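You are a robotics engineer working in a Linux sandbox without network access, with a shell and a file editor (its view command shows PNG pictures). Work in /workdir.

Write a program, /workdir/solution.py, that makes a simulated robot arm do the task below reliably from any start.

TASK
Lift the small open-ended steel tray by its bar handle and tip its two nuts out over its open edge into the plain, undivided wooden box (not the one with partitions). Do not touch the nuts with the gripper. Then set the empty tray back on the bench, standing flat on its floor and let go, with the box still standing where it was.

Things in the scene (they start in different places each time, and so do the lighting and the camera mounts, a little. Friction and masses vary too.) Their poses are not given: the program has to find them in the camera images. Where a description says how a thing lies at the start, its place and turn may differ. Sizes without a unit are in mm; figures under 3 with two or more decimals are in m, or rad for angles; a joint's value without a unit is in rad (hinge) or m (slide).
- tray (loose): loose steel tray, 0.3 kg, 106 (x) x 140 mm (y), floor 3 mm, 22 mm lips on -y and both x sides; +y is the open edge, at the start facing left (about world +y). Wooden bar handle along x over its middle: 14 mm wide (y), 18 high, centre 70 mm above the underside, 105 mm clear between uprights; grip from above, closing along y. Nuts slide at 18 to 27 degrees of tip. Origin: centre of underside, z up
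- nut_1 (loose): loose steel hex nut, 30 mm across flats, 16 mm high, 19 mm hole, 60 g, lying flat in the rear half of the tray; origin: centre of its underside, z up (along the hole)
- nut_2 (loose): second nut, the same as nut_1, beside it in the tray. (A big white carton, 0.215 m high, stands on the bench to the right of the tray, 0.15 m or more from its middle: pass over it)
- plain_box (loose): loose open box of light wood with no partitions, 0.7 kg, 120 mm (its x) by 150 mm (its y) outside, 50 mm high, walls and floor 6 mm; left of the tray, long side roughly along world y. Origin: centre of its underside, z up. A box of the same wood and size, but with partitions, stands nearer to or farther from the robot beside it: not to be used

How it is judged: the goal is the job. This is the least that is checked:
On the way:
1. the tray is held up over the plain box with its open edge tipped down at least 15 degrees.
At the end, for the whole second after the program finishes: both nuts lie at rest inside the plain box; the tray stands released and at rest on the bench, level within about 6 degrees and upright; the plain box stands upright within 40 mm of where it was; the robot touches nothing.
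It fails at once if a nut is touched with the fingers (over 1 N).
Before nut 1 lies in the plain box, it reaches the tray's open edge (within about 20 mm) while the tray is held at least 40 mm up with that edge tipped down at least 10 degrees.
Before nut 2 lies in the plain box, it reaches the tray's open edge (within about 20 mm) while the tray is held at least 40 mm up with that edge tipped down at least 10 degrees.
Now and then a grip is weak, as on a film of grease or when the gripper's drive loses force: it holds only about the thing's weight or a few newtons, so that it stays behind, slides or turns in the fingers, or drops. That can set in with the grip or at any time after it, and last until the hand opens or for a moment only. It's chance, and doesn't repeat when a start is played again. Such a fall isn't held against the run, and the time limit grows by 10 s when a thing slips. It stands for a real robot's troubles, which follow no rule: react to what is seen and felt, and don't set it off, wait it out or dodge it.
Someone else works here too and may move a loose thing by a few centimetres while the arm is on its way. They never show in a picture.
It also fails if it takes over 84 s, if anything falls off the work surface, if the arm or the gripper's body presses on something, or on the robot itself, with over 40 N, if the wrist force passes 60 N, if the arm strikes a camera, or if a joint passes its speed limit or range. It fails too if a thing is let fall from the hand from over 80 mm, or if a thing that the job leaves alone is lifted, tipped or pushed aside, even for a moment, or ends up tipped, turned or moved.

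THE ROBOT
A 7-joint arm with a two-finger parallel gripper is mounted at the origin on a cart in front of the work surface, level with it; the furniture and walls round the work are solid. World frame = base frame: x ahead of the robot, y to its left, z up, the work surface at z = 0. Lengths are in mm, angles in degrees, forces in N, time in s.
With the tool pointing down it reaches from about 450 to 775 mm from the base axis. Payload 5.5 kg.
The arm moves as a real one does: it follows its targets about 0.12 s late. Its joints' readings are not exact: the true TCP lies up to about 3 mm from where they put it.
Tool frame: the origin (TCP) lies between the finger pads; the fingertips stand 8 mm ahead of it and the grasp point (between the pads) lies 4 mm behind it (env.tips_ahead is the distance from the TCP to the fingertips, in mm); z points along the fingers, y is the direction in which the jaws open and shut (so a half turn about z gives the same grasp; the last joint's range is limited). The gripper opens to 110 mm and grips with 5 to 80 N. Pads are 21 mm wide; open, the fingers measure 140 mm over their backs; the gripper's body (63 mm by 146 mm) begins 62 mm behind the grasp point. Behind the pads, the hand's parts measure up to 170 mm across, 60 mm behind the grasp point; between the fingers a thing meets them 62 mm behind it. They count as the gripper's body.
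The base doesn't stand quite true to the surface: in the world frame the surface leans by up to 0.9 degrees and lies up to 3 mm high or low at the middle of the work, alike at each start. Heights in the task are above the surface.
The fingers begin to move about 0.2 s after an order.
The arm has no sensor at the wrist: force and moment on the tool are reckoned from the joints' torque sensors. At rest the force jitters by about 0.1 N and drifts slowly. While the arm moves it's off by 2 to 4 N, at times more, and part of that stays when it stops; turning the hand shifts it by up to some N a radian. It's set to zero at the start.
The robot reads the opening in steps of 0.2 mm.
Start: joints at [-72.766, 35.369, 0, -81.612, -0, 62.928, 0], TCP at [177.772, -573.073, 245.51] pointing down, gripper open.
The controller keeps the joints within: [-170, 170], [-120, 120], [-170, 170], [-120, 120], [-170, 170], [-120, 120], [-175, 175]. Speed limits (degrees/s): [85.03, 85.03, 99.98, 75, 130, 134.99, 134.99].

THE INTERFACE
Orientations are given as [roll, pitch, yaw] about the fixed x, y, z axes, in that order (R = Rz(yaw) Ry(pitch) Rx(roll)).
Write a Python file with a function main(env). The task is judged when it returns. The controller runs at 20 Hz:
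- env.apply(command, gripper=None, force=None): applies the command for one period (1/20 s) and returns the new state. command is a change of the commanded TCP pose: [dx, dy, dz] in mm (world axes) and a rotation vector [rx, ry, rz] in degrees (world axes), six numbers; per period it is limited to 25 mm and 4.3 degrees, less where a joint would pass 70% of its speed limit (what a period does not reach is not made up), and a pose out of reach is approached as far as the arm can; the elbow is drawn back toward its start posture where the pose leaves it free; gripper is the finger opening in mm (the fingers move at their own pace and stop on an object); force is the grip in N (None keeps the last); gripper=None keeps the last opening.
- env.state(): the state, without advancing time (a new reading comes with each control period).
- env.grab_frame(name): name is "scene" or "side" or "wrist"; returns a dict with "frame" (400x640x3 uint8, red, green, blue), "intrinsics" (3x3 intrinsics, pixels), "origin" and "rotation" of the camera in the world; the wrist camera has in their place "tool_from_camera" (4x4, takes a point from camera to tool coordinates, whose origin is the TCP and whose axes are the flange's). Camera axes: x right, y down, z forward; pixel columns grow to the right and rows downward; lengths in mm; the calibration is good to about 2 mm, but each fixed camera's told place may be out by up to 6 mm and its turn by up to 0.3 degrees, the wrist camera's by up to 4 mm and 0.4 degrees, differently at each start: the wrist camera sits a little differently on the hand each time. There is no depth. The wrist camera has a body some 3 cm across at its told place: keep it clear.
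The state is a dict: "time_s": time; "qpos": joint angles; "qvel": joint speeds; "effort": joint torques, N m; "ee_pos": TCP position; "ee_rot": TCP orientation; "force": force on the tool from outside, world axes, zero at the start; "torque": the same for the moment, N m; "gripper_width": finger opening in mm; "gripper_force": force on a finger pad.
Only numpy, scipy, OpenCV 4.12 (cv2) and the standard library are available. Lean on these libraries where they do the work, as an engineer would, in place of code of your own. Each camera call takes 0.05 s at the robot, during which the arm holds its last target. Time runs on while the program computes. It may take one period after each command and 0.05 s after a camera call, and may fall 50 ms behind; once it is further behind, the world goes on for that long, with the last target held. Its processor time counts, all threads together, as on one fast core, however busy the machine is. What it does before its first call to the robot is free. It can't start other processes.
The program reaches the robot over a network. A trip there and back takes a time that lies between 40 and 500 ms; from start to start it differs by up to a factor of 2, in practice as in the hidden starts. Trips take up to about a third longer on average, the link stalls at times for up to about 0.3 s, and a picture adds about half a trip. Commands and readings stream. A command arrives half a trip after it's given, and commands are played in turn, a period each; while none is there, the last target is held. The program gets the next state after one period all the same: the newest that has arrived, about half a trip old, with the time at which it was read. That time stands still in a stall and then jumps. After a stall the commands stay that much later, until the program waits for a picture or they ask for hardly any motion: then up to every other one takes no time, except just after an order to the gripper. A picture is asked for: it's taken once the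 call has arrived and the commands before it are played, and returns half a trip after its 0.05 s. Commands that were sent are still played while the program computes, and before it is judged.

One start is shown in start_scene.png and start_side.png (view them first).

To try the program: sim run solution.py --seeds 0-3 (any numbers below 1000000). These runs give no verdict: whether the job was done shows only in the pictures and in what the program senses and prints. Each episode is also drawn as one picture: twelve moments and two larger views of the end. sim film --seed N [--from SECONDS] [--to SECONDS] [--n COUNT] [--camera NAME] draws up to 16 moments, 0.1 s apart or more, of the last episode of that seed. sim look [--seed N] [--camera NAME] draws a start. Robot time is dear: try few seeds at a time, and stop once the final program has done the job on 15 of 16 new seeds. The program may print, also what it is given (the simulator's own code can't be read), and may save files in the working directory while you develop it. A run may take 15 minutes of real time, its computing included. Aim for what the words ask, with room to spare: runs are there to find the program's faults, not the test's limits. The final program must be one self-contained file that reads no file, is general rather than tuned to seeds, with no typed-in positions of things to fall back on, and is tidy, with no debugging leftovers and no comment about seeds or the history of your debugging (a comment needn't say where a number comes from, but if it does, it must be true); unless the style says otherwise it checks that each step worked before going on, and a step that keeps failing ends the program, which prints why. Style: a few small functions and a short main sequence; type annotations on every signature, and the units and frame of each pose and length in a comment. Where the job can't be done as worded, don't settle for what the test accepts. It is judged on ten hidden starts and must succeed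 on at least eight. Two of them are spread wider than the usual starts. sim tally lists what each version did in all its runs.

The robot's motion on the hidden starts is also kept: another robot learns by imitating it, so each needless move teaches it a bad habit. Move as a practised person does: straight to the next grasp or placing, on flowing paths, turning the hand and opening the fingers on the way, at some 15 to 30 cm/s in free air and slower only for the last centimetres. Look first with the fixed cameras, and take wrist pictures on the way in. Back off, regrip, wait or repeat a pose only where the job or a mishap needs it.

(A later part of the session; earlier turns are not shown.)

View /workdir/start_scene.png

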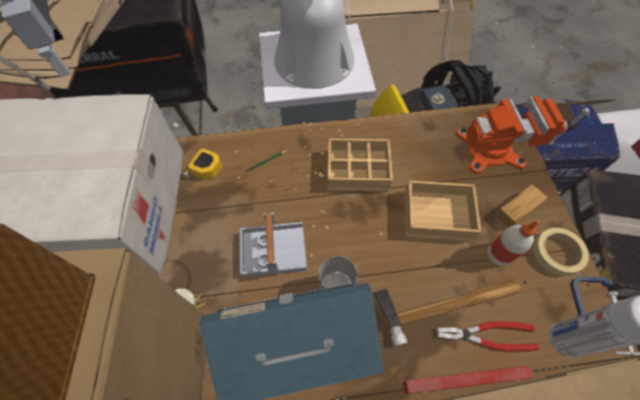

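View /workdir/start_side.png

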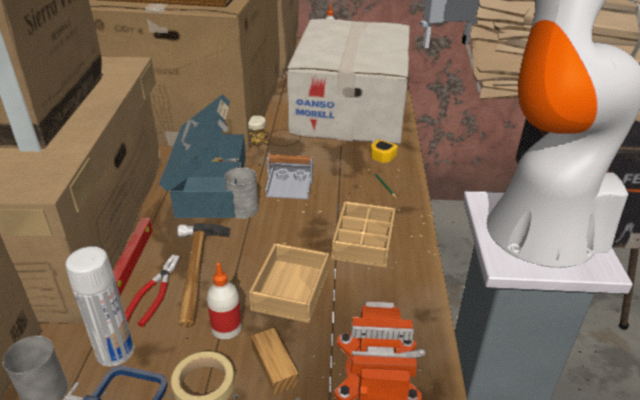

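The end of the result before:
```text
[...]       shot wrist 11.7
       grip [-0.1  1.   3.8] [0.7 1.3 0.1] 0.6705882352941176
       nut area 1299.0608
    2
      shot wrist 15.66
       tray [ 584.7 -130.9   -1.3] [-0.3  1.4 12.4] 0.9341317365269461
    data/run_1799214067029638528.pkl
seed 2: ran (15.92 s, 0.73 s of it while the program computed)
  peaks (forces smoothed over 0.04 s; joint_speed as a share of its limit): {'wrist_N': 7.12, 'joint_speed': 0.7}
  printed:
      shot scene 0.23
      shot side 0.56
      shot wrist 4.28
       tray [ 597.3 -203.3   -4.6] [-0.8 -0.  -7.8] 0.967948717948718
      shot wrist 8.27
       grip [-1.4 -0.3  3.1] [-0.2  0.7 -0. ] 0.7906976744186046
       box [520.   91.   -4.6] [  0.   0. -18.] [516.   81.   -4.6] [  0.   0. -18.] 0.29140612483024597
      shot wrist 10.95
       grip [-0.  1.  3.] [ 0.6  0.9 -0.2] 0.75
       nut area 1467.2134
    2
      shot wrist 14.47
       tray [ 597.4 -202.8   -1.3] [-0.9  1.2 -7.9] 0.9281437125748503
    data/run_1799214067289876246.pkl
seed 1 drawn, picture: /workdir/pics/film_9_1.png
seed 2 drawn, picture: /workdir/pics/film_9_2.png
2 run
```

View /workdir/pics/film_9_1.png

```bash
cd /workdir; cat > show.py <<'E'
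import sys,pickle,numpy as np,cv2
np.set_printoptions(precision=1,suppress=True,linewidth=170)
rows=[]
for fn in sys.argv[1:]:
    sh,log=pickle.load(open(fn,'rb'))
    ims=[s['frame'][:,:,::-1] for s in sh[2:]]
    while len(ims)%4: ims.append(ims[0]*0)
    for i in range(0,len(ims),4): rows.append(cv2.resize(np.hstack(ims[i:i+4]),None,fx=.75,fy=.75,interpolation=cv2.INTER_AREA))
cv2.imwrite('pics/z.png',np.vstack(rows))
E
cat > trace.py <<'E'
import sys,pickle,numpy as np
np.set_printoptions(precision=1,suppress=True,linewidth=170)
sh,log=pickle.load(open(sys.argv[1],'rb')); a,b,k=map(float,sys.argv[2:5])
for i,(c,g,f,s) in enumerate(log):
    if a<=s['time_s']<=b and (i%k==0 or g is not None or f is not None): print('%.2f'%s['time_s'],c[:3],g,f,s['ee_pos'],s['force'],'w%.1f f%.1f'%(s['gripper_width'],s['gripper_force']),(np.abs(s['qvel'])/[85,85,100,75,130,135,135]*10))
E
mv trace.py tr.py; python3 show.py data/run_*; python3 tr.py data/run_1799214067289876246.pkl 0 20 2
```

View /workdir/pics/z.png

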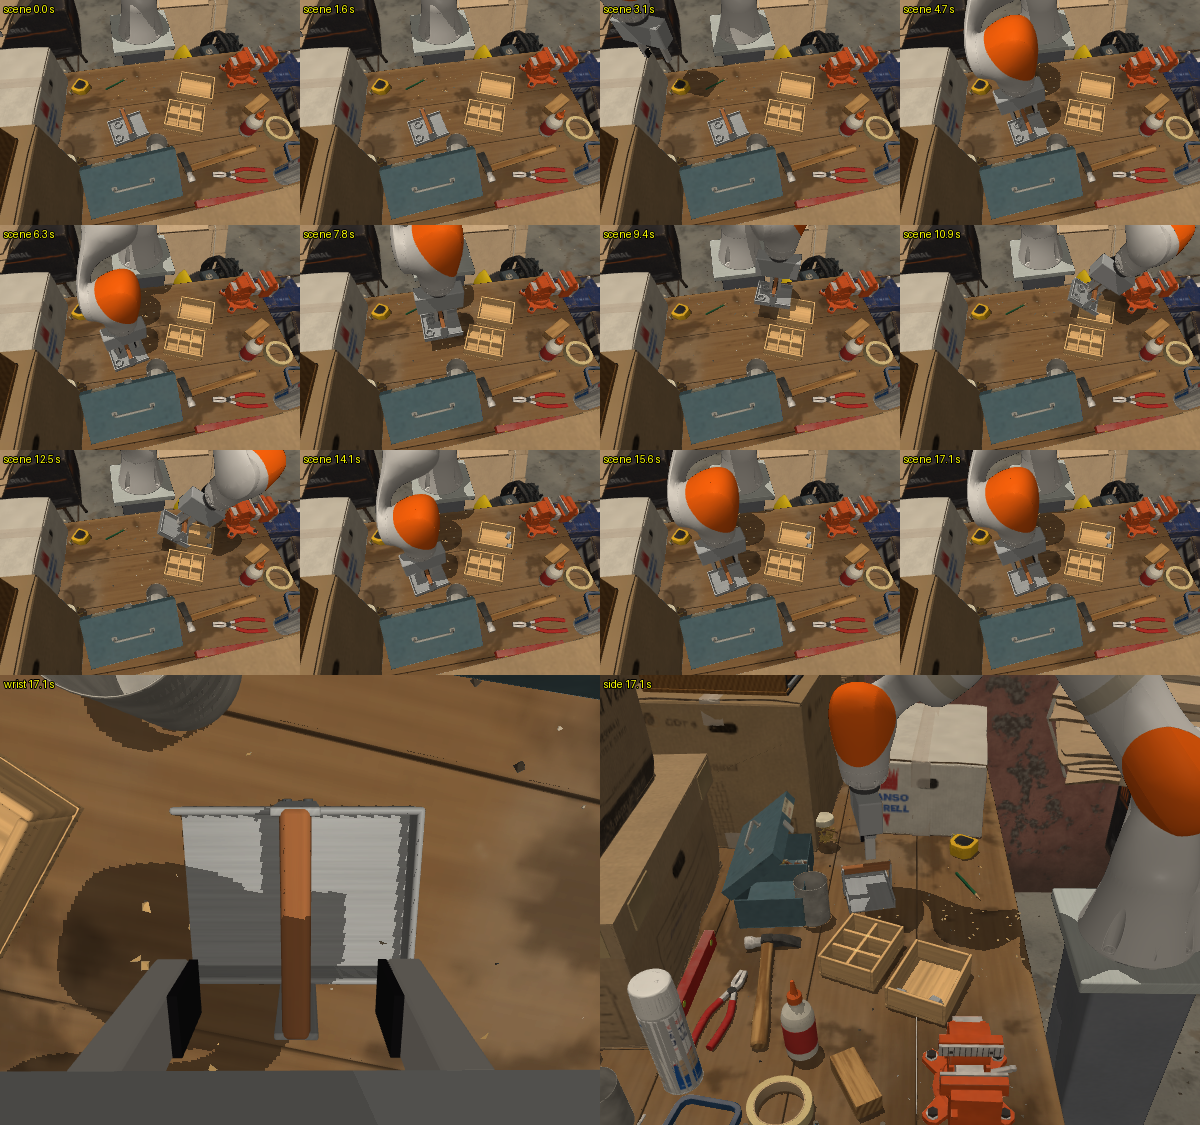

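```text
1.12 [0.1 0.1 0.1] 64.0 None [ 177.8 -573.1  245.5] [-0.  -0.1 -0. ] w110.6 f0.0 [0. 0. 0. 0. 0. 0. 0.]
1.24 [1.3 1.2 0.6] None None [ 177.8 -573.1  245.5] [0.2 0.1 0.2] w110.6 f0.0 [0. 0. 0. 0. 0. 0. 0.]
1.33 [4.1 3.6 1.9] None None [ 177.8 -573.1  245.5] [ 0.1 -0.2  0.1] w110.6 f0.0 [0. 0. 0. 0. 0. 0. 0.]
1.44 [7.3 6.4 3.3] None None [ 178.3 -572.6  245.8] [ 0.  -0.8 -0.4] w110.6 f0.0 [0.2 0.2 0.  0.2 0.  0.  0.1]
1.53 [9.5 8.4 3.5] None None [ 180.8 -570.3  246.9] [-0.7 -2.1 -0.8] w96.3 f0.0 [0.5 0.5 0.  0.5 0.  0.  0.4]
1.64 [10.3  9.1  2.4] None None [ 188.6 -563.4  250.5] [-1.9 -3.5 -1. ] w68.2 f0.0 [1.4 1.1 0.1 1.1 0.1 0.1 1. ]
1.73 [10.4  9.2  1.2] None None [ 200.8 -552.7  255.8] [-2.5 -0.7 -1.1] w64.6 f0.0 [2.  1.6 0.3 1.5 0.1 0.1 1.3]
1.84 [10.4  9.2 -0.1] None None [ 219.2 -536.7  262.7] [-0.6 -1.7 -1.1] w64.1 f0.0 [2.3 1.6 0.5 1.6 0.2 0.1 1.1]
1.93 [10.4  9.2 -0.4] None None [ 237.1 -521.1  267.4] [-0.6 -0.4 -0.2] w64.1 f0.0 [2.4 1.4 0.8 1.7 0.3 0.  0.7]
2.04 [10.4  9.2 -0.4] None None [ 259.4 -501.4  270.6] [-0.3 -2.6 -0.2] w63.9 f0.0 [2.4 1.1 1.  1.6 0.4 0.2 0. ]
2.14 [10.4  9.2 -0.4] None None [ 280.2 -483.   271.1] [-0.3 -0.9  0.2] w63.9 f0.0 [2.3 0.7 1.1 1.4 0.4 0.3 0.4]
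2.24 [10.4  9.2 -0.4] None None [ 301.  -464.6  270.6] [-1.6  0.8  0.2] w63.9 f0.0 [2.4 0.5 1.1 1.1 0.5 0.3 0.5]
2.34 [10.4  9.2 -0.4] None None [ 321.8 -446.1  269.9] [-0.2 -1.  -0.6] w63.9 f0.0 [2.4 0.3 1.1 0.7 0.4 0.2 0.5]
2.44 [10.4  9.2 -0.4] None None [ 342.7 -427.7  269.2] [-0.7 -0.5 -1.8] w63.9 f0.0 [2.5 0.1 1.1 0.4 0.4 0.1 0.5]
2.54 [10.4  9.2 -0.4] None None [ 363.5 -409.3  268.4] [-0.5 -0.4 -1.1] w63.9 f0.0 [2.5 0.1 1.  0.  0.4 0.  0.5]
2.64 [10.4  9.2 -0.4] None None [ 384.3 -390.8  267.7] [ 0.2 -0.4 -0.6] w63.9 f0.0 [2.6 0.3 1.  0.3 0.4 0.  0.6]
2.73 [10.4  9.2 -0.4] None None [ 403.4 -374.   267. ] [ 1.6  0.3 -0.9] w63.9 f0.0 [2.6 0.5 0.9 0.6 0.4 0.1 0.6]
2.83 [10.4  9.2 -0.4] None None [ 424.3 -355.5  266.3] [-1.4  0.4 -1.3] w63.9 f0.0 [2.7 0.7 0.9 1.  0.4 0.2 0.6]
2.94 [10.4  9.2 -0.4] None None [ 446.9 -335.6  265.5] [-0.8 -0.3 -0.9] w63.9 f0.0 [2.7 0.9 0.8 1.4 0.5 0.3 0.7]
3.03 [10.4  9.2 -0.4] None None [ 466.  -318.7  264.8] [-0.1 -0.6 -0.6] w63.9 f0.0 [2.7 1.1 0.8 1.7 0.5 0.3 0.7]
3.13 [10.3  9.1 -1.6] None None [ 486.8 -300.3  264.1] [-0.2  1.   0.4] w63.9 f0.0 [2.8 1.3 0.7 2.  0.5 0.4 0.8]
3.24 [ 9.1  8.1 -6.7] None None [ 509.4 -280.3  263.3] [ 0.5  0.3 -0.1] w63.9 f0.0 [2.8 1.5 0.6 2.4 0.5 0.5 0.9]
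3.34 [  5.8   5.2 -11.5] None None [ 530.3 -261.9  262.5] [1.  0.8 0.6] w63.9 f0.0 [2.8 1.7 0.5 2.8 0.5 0.5 0.9]
3.43 [  2.7   2.4 -13.4] None None [ 549.2 -245.2  259.6] [-0.6  0.7  1.8] w63.9 f0.0 [2.7 2.1 0.4 2.6 0.5 0.2 0.8]
3.53 [  2.3   2.  -12.8] None None [ 568.  -228.7  249.1] [0.8 1.9 2.6] w63.9 f0.0 [2.4 2.6 0.  1.6 0.4 0.7 0.5]
3.64 [  1.8   1.6 -10. ] None None [ 582.3 -215.8  227.4] [0.7 2.7 2.4] w63.9 f0.0 [1.8 2.7 0.5 0.2 0.2 1.5 0.1]
3.74 [ 1.   0.9 -5.6] None None [ 589.7 -209.2  202. ] [-0.6  2.2  1.2] w63.9 f0.0 [1.3 2.6 0.8 0.3 0.1 1.8 0.3]
3.84 [ 0.3  0.3 -1.8] None None [ 594.6 -204.7  176.7] [-0.1  2.2 -0.1] w63.9 f0.0 [1.1 2.4 0.8 0.2 0.  1.6 0.3]
3.92 [ 0.   0.  -0.2] None None [ 597.7 -201.8  158.8] [ 0.1  1.2 -0.7] w63.9 f0.0 [1.  1.9 0.7 0.  0.1 1.3 0.2]
4.42 [-0.  -0.1 -0.4] None None [ 602. -198.  135.] [0.3 1.1 2.1] w63.9 f0.0 [0. 0. 0. 0. 0. 0. 0.]
4.53 [-0.2 -0.3 -2. ] None None [ 602. -198.  135.] [0.7 1.3 1.9] w63.9 f0.0 [0. 0. 0. 0. 0. 0. 0.]
4.63 [-0.5 -0.6 -4.5] None None [ 602.  -198.   134.9] [0.7 1.4 2.2] w63.9 f0.0 [0.2 0.  0.3 0.  0.2 0.  0.1]
4.72 [-0.6 -0.7 -6.6] None None [ 601.9 -198.1  134.1] [1.3 1.4 2.4] w63.9 f0.0 [0.2 0.1 0.4 0.1 0.2 0.2 0.1]
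4.83 [-0.5 -0.6 -7.6] None None [ 601.6 -198.6  130.6] [0.8 2.1 1.7] w63.9 f0.0 [0.3 0.4 0.5 0.2 0.2 0.5 0. ]
4.92 [-0.3 -0.4 -7.7] None None [ 600.9 -199.5  123.6] [0.4 1.2 1.6] w63.9 f0.0 [0.2 0.8 0.6 0.4 0.2 0.8 0.1]
5.03 [-0.1 -0.1 -7.3] None None [ 599.6 -200.9  109.6] [-0.1  1.8 -0.4] w63.9 f0.0 [0.2 1.3 0.6 0.3 0.2 1.  0.1]
5.13 [-0.  -0.  -1.8] None None [ 598.5 -202.1   94.8] [-0.5  0.6  0.9] w63.9 f0.0 [0.3 1.5 0.5 0.2 0.2 1.1 0.1]
5.22 [-0.  0. -1.] None None [ 597.8 -202.8   80.9] [-0.6  0.6  0.6] w63.9 f0.0 [0.3 1.6 0.5 0.1 0.2 1.  0. ]
5.33 [ 0.   0.  -0.3] None None [ 597.4 -203.2   67.1] [-0.2  0.6 -1. ] w63.9 f0.0 [0.3 1.2 0.4 0.  0.2 0.7 0.1]
5.42 [ 0.  0. -0.] None None [ 597.2 -203.2   59.7] [-0.7  2.2  0.3] w63.9 f0.0 [0.2 0.5 0.3 0.  0.2 0.3 0.1]
5.47 [0. 0. 0.] 0.0 50.0 [ 597.2 -203.2   58. ] [-0.5  1.2  0. ] w63.9 f0.0 [0.2 0.3 0.3 0.  0.2 0.2 0.1]
5.53 [0. 0. 0.] None None [ 597.2 -203.3   56.7] [-1.   1.6  0.3] w63.9 f0.0 [0.2 0.2 0.3 0.  0.2 0.1 0.1]
5.63 [0. 0. 0.] None None [ 597.3 -203.3   55.7] [-0.9  1.4  0.7] w63.9 f0.0 [0.2 0.  0.2 0.  0.2 0.  0.1]
5.73 [0. 0. 0.] None None [ 597.3 -203.3   55.4] [-0.6  1.4  1.1] w63.9 f0.0 [0.2 0.  0.2 0.  0.2 0.  0.1]
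5.83 [0. 0. 0.] None None [ 597.3 -203.3   55.4] [-0.6  1.2  1.4] w63.4 f0.0 [0.2 0.  0.2 0.  0.2 0.  0.1]
5.92 [0. 0. 0.] None None [ 597.3 -203.3   55.4] [-1.   1.3  1.5] w34.8 f0.0 [0.2 0.  0.2 0.  0.2 0.  0.1]
6.03 [0. 0. 0.] None None [ 597.3 -203.3   55.4] [-0.5  2.2  0.4] w13.6 f50.0 [0.2 0.  0.2 0.  0.2 0.  0.1]
6.12 [-0.   0.   0.6] None None [ 597.3 -203.3   55.4] [-0.3  1.9  0.1] w13.6 f50.0 [0.1 0.  0.2 0.  0.2 0.  0.1]
6.22 [-0.   0.   2.9] None None [ 597.3 -203.3   55.4] [-0.4  2.   0.3] w13.6 f50.0 [0.1 0.  0.2 0.  0.2 0.  0.1]
6.32 [0.  0.  6.6] None None [ 597.3 -203.3   55.4] [-0.2  1.  -1. ] w13.6 f50.0 [0.1 0.  0.2 0.  0.2 0.  0.1]
6.43 [ 0.  -0.   9.7] None None [ 597.1 -203.2   56.6] [-0.7  1.3 -4.9] w13.6 f50.0 [0.1 0.3 0.2 0.1 0.2 0.2 0.1]
6.53 [-0.   0.  11.1] None None [ 597.  -203.2   61. ] [-1.4  0.4 -7.4] w13.6 f50.0 [0.1 0.8 0.1 0.1 0.2 0.5 0.1]
6.62 [-1.   1.8 11. ] None None [ 597.  -203.2   71.9] [-0.5  1.8 -6.9] w13.6 f50.0 [0.1 1.6 0.1 0.1 0.2 0.9 0.1]
6.72 [-3.2  5.7  9. ] None None [ 597.1 -203.2   89.1] [ 0.5  2.4 -7. ] w13.6 f50.0 [0.  2.1 0.1 0.1 0.2 1.3 0.1]
6.83 [-5.1  9.   4.3] None None [ 597.1 -203.   112. ] [-0.  -0.1 -4.7] w13.6 f50.0 [0.1 2.4 0.1 0.  0.2 1.4 0. ]
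6.93 [-5.5  9.8  0.7] None None [ 595.2 -199.8  133.7] [ 0.7 -0.6 -4. ] w13.6 f50.0 [0.6 2.7 0.1 1.1 0.3 1.1 0.4]
7.03 [-5.5  9.8 -0. ] None None [ 589.9 -190.1  152.1] [ 0.2 -1.  -2.3] w13.6 f50.0 [1.2 2.9 0.2 2.7 0.3 0.3 1.1]
7.12 [-5.5  9.8  0. ] None None [ 582.6 -176.9  161.7] [ 0.5  0.3 -2.2] w13.6 f50.0 [1.7 2.7 0.2 3.8 0.3 0.4 1.5]
7.23 [-5.5  9.8  0. ] None None [ 570.3 -155.   166.5] [-0.8 -0.6 -4.2] w13.6 f50.0 [1.9 2.1 0.3 4.1 0.2 0.9 1.8]
7.33 [-5.5  9.8 -0. ] None None [ 559.3 -135.5  167.2] [ 0.2  1.7 -6.3] w13.6 f50.0 [2.1 2.  0.3 4.  0.2 1.  1.9]
7.42 [-5.5  9.8  0. ] None None [ 549.1 -117.6  167.3] [ 0.2 -0.  -5.3] w13.6 f50.0 [2.2 1.9 0.2 3.8 0.2 1.  1.9]
7.53 [-5.2  9.3  0. ] None None [537.1 -96.3 167.3] [ 0.7 -0.8 -4.7] w13.6 f50.0 [2.3 1.8 0.2 3.6 0.2 0.9 2. ]
7.62 [-4.1  7.2  0. ] None None [527.9 -80.1 167.3] [-0.1 -0.3 -4.3] w13.6 f50.0 [2.4 1.7 0.2 3.4 0.1 0.8 2.1]
7.72 [-2.3  4.1 -0. ] None None [516.  -58.9 167.3] [ 0.   0.5 -5.7] w13.6 f50.0 [2.4 1.6 0.2 3.1 0.1 0.8 2.1]
7.83 [-0.8  1.3  0. ] None None [504.6 -38.8 167.3] [ 0.6  1.  -4. ] w13.6 f50.0 [2.3 1.3 0.1 2.6 0.1 0.6 2. ]
7.93 [-0.1  0.1  0. ] None None [496.1 -23.8 167.3] [-0.8  1.3 -4. ] w13.6 f50.0 [1.7 0.9 0.1 1.8 0.1 0.4 1.4]
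8.47 [ 0.1  0.2 -0. ] None None [487.4  -8.9 167.3] [ 0.1  0.6 -4.6] w13.6 f50.0 [0. 0. 0. 0. 0. 0. 0.]
8.57 [ 0.3  0.9 -0.2] None None [487.4  -8.9 167.3] [ 0.1  0.5 -4.5] w13.6 f50.0 [0. 0. 0. 0. 0. 0. 0.]
8.67 [ 0.7  1.9 -0.3] None None [487.4  -8.8 167.3] [ 0.   0.3 -4.4] w13.6 f50.0 [0.1 0.  0.1 0.  0.  0.  0. ]
8.77 [ 0.9  2.7 -0.5] None None [487.6  -8.4 167.2] [-0.3 -0.5 -5.1] w13.6 f50.0 [0.6 0.1 0.2 0.2 0.2 0.1 0.4]
8.88 [ 1.   2.9 -0.6] None None [488.2  -6.7 166.9] [ 1.   0.  -4.2] w13.6 f50.0 [1.4 0.3 0.5 0.5 0.6 0.3 1. ]
8.97 [ 0.9  2.7 -0.6] None None [489.2  -3.6 166.3] [ 0.3 -0.1 -5.4] w13.6 f50.0 [2.3 0.6 0.8 0.9 1.1 0.6 1.7]
9.07 [ 0.9  2.5 -0.6] None None [491.1   1.9 165.3] [-0.8  1.4 -4.3] w13.6 f50.0 [3.  0.9 1.1 1.3 1.4 0.9 2.1]
9.16 [ 0.8  2.3 -0.6] None None [492.7   6.7 164.3] [-0.1 -1.2 -5. ] w13.6 f50.0 [3.1 1.  1.1 1.4 1.5 1.  2.2]
9.27 [ 0.7  2.2 -0.6] None None [494.7  12.7 163. ] [ 0.6  0.4 -5.2] w13.6 f50.0 [3.  1.2 1.1 1.6 1.4 1.1 2. ]
9.38 [ 0.7  2.  -0.6] None None [496.6  18.3 161.8] [-0.7  1.6 -3.8] w13.6 f50.0 [2.8 1.3 1.  1.6 1.3 1.2 1.8]
9.47 [ 0.6  1.8 -0.6] None None [498.3  23.1 160.6] [-0.3  0.2 -4.6] w13.6 f50.0 [2.6 1.3 0.9 1.7 1.2 1.3 1.7]
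9.57 [ 0.5  1.6 -0.6] None None [499.8  27.5 159.4] [-1.3  0.3 -4.2] w13.6 f50.0 [2.4 1.4 0.8 1.7 1.1 1.3 1.5]
9.67 [ 0.5  1.5 -0.6] None None [501.   31.2 158.4] [ 0.2  1.1 -4.3] w13.6 f50.0 [2.3 1.5 0.8 1.7 1.  1.4 1.4]
9.78 [ 0.4  1.4 -0.6] None None [502.4  35.2 157. ] [-0.5  0.8 -5. ] w13.6 f50.0 [2.1 1.5 0.7 1.8 0.9 1.4 1.2]
9.87 [ 0.4  1.2 -0.7] None None [503.4  38.2 155.9] [ 0.2  0.8 -5.5] w13.6 f50.0 [2.  1.6 0.7 1.8 0.8 1.4 1.1]
9.97 [ 0.3  0.9 -0.6] None None [504.5  41.5 154.5] [ 0.8 -0.8 -5.4] w13.6 f50.0 [1.8 1.6 0.7 1.8 0.7 1.4 1. ]
10.07 [ 0.2  0.6 -0.4] None None [505.4  44.1 153.4] [ 0.2  0.8 -5.5] w13.6 f50.0 [1.7 1.7 0.6 1.8 0.7 1.4 0.9]
10.17 [ 0.1  0.3 -0.2] None None [506.2  46.5 152.1] [ 0.3  0.4 -5.8] w13.6 f50.0 [1.5 1.6 0.6 1.7 0.6 1.4 0.8]
10.27 [ 0.   0.1 -0. ] None None [506.8  48.5 150.9] [ 0.3  0.7 -6.5] w13.6 f50.0 [1.2 1.4 0.5 1.4 0.4 1.1 0.6]
10.38 [0. 0. 0.] None None [507.3  50.  149.9] [-0.1  0.6 -5.8] w13.6 f50.0 [0.7 0.8 0.3 0.8 0.2 0.6 0.3]
10.46 [0. 0. 0.] None None [507.4  50.5 149.5] [ 0.1  0.7 -4.7] w13.6 f50.0 [0.4 0.4 0.2 0.4 0.1 0.3 0.1]
10.57 [0. 0. 0.] None None [507.6  50.8 149.4] [-0.2  0.  -4.5] w13.6 f50.0 [0.1 0.1 0.1 0.1 0.  0.1 0. ]
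10.98 [ 0.1 -0.1  0. ] None None [507.6  50.8 149.4] [ 0.   0.1 -4.3] w13.6 f50.0 [0. 0. 0. 0. 0. 0. 0.]
11.10 [ 0.8 -1.7  0.3] None None [507.6  50.8 149.4] [ 0.   0.1 -4.3] w13.6 f50.0 [0. 0. 0. 0. 0. 0. 0.]
11.20 [ 2.3 -5.3  0.9] None None [507.6  50.8 149.4] [-0.   0.2 -4.1] w13.6 f50.0 [0. 0. 0. 0. 0. 0. 0.]
11.29 [ 4.  -9.8  1.5] None None [507.8  50.4 149.5] [-0.1  0.8 -3.9] w13.6 f50.0 [0.1 0.  0.1 0.  0.  0.  0.1]
11.40 [  5.  -13.1   1.6] None None [509.3  47.3 150.1] [-1.4  3.1 -4.3] w13.6 f50.0 [0.6 0.1 0.2 0.1 0.1 0.1 0.5]
11.49 [  5.1 -14.3   1.3] None None [512.9  39.2 151.4] [-0.5  3.3 -5.6] w13.6 f50.0 [1.5 0.4 0.2 0.  0.1 0.5 1.1]
11.58 [  4.5 -13.2   0.9] None None [519.3  24.4 153.7] [-0.2  4.9 -6.4] w13.6 f50.0 [2.9 1.  0.1 0.4 0.  1.3 2.1]
11.69 [  4.5 -13.3   0.8] None None [529.2  -0.9 156.8] [ 0.4  2.5 -3.9] w13.6 f50.0 [4.7 1.7 0.4 0.9 0.5 2.1 3.4]
11.80 [  4.6 -13.4   0.6] None None [539.8 -30.4 159.7] [ 0.4  2.5 -2.5] w13.6 f50.0 [5.8 1.7 1.  0.7 1.1 2.3 4.2]
11.89 [  4.6 -13.4   0.5] None None [548.3 -55.2 161.7] [-0.1  2.  -3.6] w13.6 f50.0 [6.3 1.3 1.4 0.  1.5 2.  4.7]
11.98 [  4.6 -13.5  -1.6] None None [556.5 -79.6 163.2] [-1.   2.4 -2.8] w13.6 f50.0 [6.7 0.7 1.8 0.8 1.9 1.5 5. ]
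12.09 [  4.1 -11.8  -8.3] None None [ 566.3 -108.4  164.7] [-1.5  2.  -3.2] w13.6 f50.0 [6.9 0.  2.2 1.9 2.2 0.8 5.2]
12.19 [  1.4  -4.2 -13.3] None None [ 575.3 -134.7  165.6] [-0.2  1.1 -1.9] w13.6 f50.0 [7.  0.8 2.4 2.9 2.3 0.2 5.2]
12.29 [  0.   -0.  -13.9] None None [ 584.6 -161.2  163.1] [0.9 1.1 0. ] w13.6 f50.0 [6.8 2.1 2.5 3.7 2.4 0.  5.1]
12.40 [  0.    0.  -13.9] None None [ 593.4 -187.1  149.2] [ 0.9 -3.1  0.1] w13.6 f50.0 [4.4 3.3 1.6 2.7 1.5 0.7 3.3]
12.50 [ 0.  -0.  -2.3] None None [ 597.2 -199.3  125.8] [ 2.1 -3.1 -2.6] w13.6 f50.0 [1.4 3.1 0.5 0.7 0.5 1.5 1.1]
12.60 [ 0.   0.  -1.8] None None [ 598.2 -202.    98.8] [-0.4 -0.1 -3.4] w13.6 f50.0 [0.1 3.  0.  0.1 0.1 1.8 0.2]
12.70 [ 0.  0. -1.] None None [ 598.  -202.    74.9] [-0.8  0.2 -7.2] w13.6 f50.0 [0.1 1.8 0.1 0.  0.1 1.1 0.1]
12.80 [-0.   0.  -0.3] None None [ 598.  -202.    64.4] [-0.7  1.1 -4.8] w13.6 f50.0 [0.1 0.7 0.1 0.1 0.1 0.4 0. ]
12.89 [ 0.  0. -0.] None None [ 598.1 -202.1   60. ] [-0.6  1.2 -3.5] w13.6 f50.0 [0.1 0.4 0.1 0.  0.1 0.2 0. ]
12.94 [0. 0. 0.] 64.0 None [ 598.2 -202.1   58.4] [-0.3  0.4 -3.2] w13.6 f50.0 [0.1 0.3 0.1 0.  0.1 0.2 0. ]
13.00 [0. 0. 0.] None None [ 598.2 -202.1   57.1] [-0.   0.9 -3.2] w13.6 f50.0 [0.1 0.2 0.1 0.  0.1 0.1 0. ]
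13.10 [0. 0. 0.] None None [ 598.3 -202.1   56.1] [-0.3  2.   0.6] w13.6 f50.0 [0.1 0.1 0.1 0.  0.1 0.  0. ]
13.19 [0. 0. 0.] None None [ 598.4 -202.1   56. ] [-0.9  2.1  1.9] w13.6 f50.0 [0.1 0.  0.1 0.  0.1 0.  0. ]
13.30 [0. 0. 0.] None None [ 598.4 -202.1   55.9] [0.  1.6 0. ] w14.3 f0.6 [0.  0.  0.1 0.  0.1 0.  0. ]
13.39 [-0.  -0.   0.1] None None [ 598.4 -202.1   55.9] [-0.2  0.7  0.4] w39.7 f0.0 [0.  0.  0.1 0.  0.1 0.  0. ]
13.49 [-0.  -0.   1.7] None None [ 598.4 -202.2   55.9] [-0.3  0.6  0.4] w61.0 f0.0 [0.  0.  0.1 0.  0.1 0.  0. ]
13.59 [-0.1 -0.   5.2] None None [ 598.4 -202.1   55.9] [-0.5  0.4  0.1] w63.6 f0.0 [0.  0.  0.1 0.  0.  0.  0. ]
13.70 [-0.2 -0.   9. ] None None [ 598.3 -202.1   56.3] [ 0.1  0.5 -0.8] w63.9 f0.0 [0.  0.1 0.1 0.  0.  0.1 0. ]
13.79 [-0.2 -0.  10.1] None None [ 598.2 -202.1   59. ] [ 0.9  0.7 -2.7] w63.9 f0.0 [0.  0.6 0.  0.1 0.1 0.3 0. ]
13.89 [-0.1 -0.   7.2] None None [ 598.  -202.1   67.4] [ 0.2  1.2 -2.4] w63.9 f0.0 [0.  1.3 0.  0.1 0.1 0.8 0. ]
14.00 [-0.1 -0.   3.2] None None [ 597.7 -202.2   84.3] [-1.1  0.7 -2.3] w63.9 f0.0 [0.  2.  0.  0.1 0.1 1.2 0.1]
14.10 [-0.  -0.   0.7] None None [ 597.6 -202.3  103.1] [0.3 1.3 0.4] w63.9 f0.0 [0.  1.9 0.  0.1 0.1 1.2 0.1]
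```

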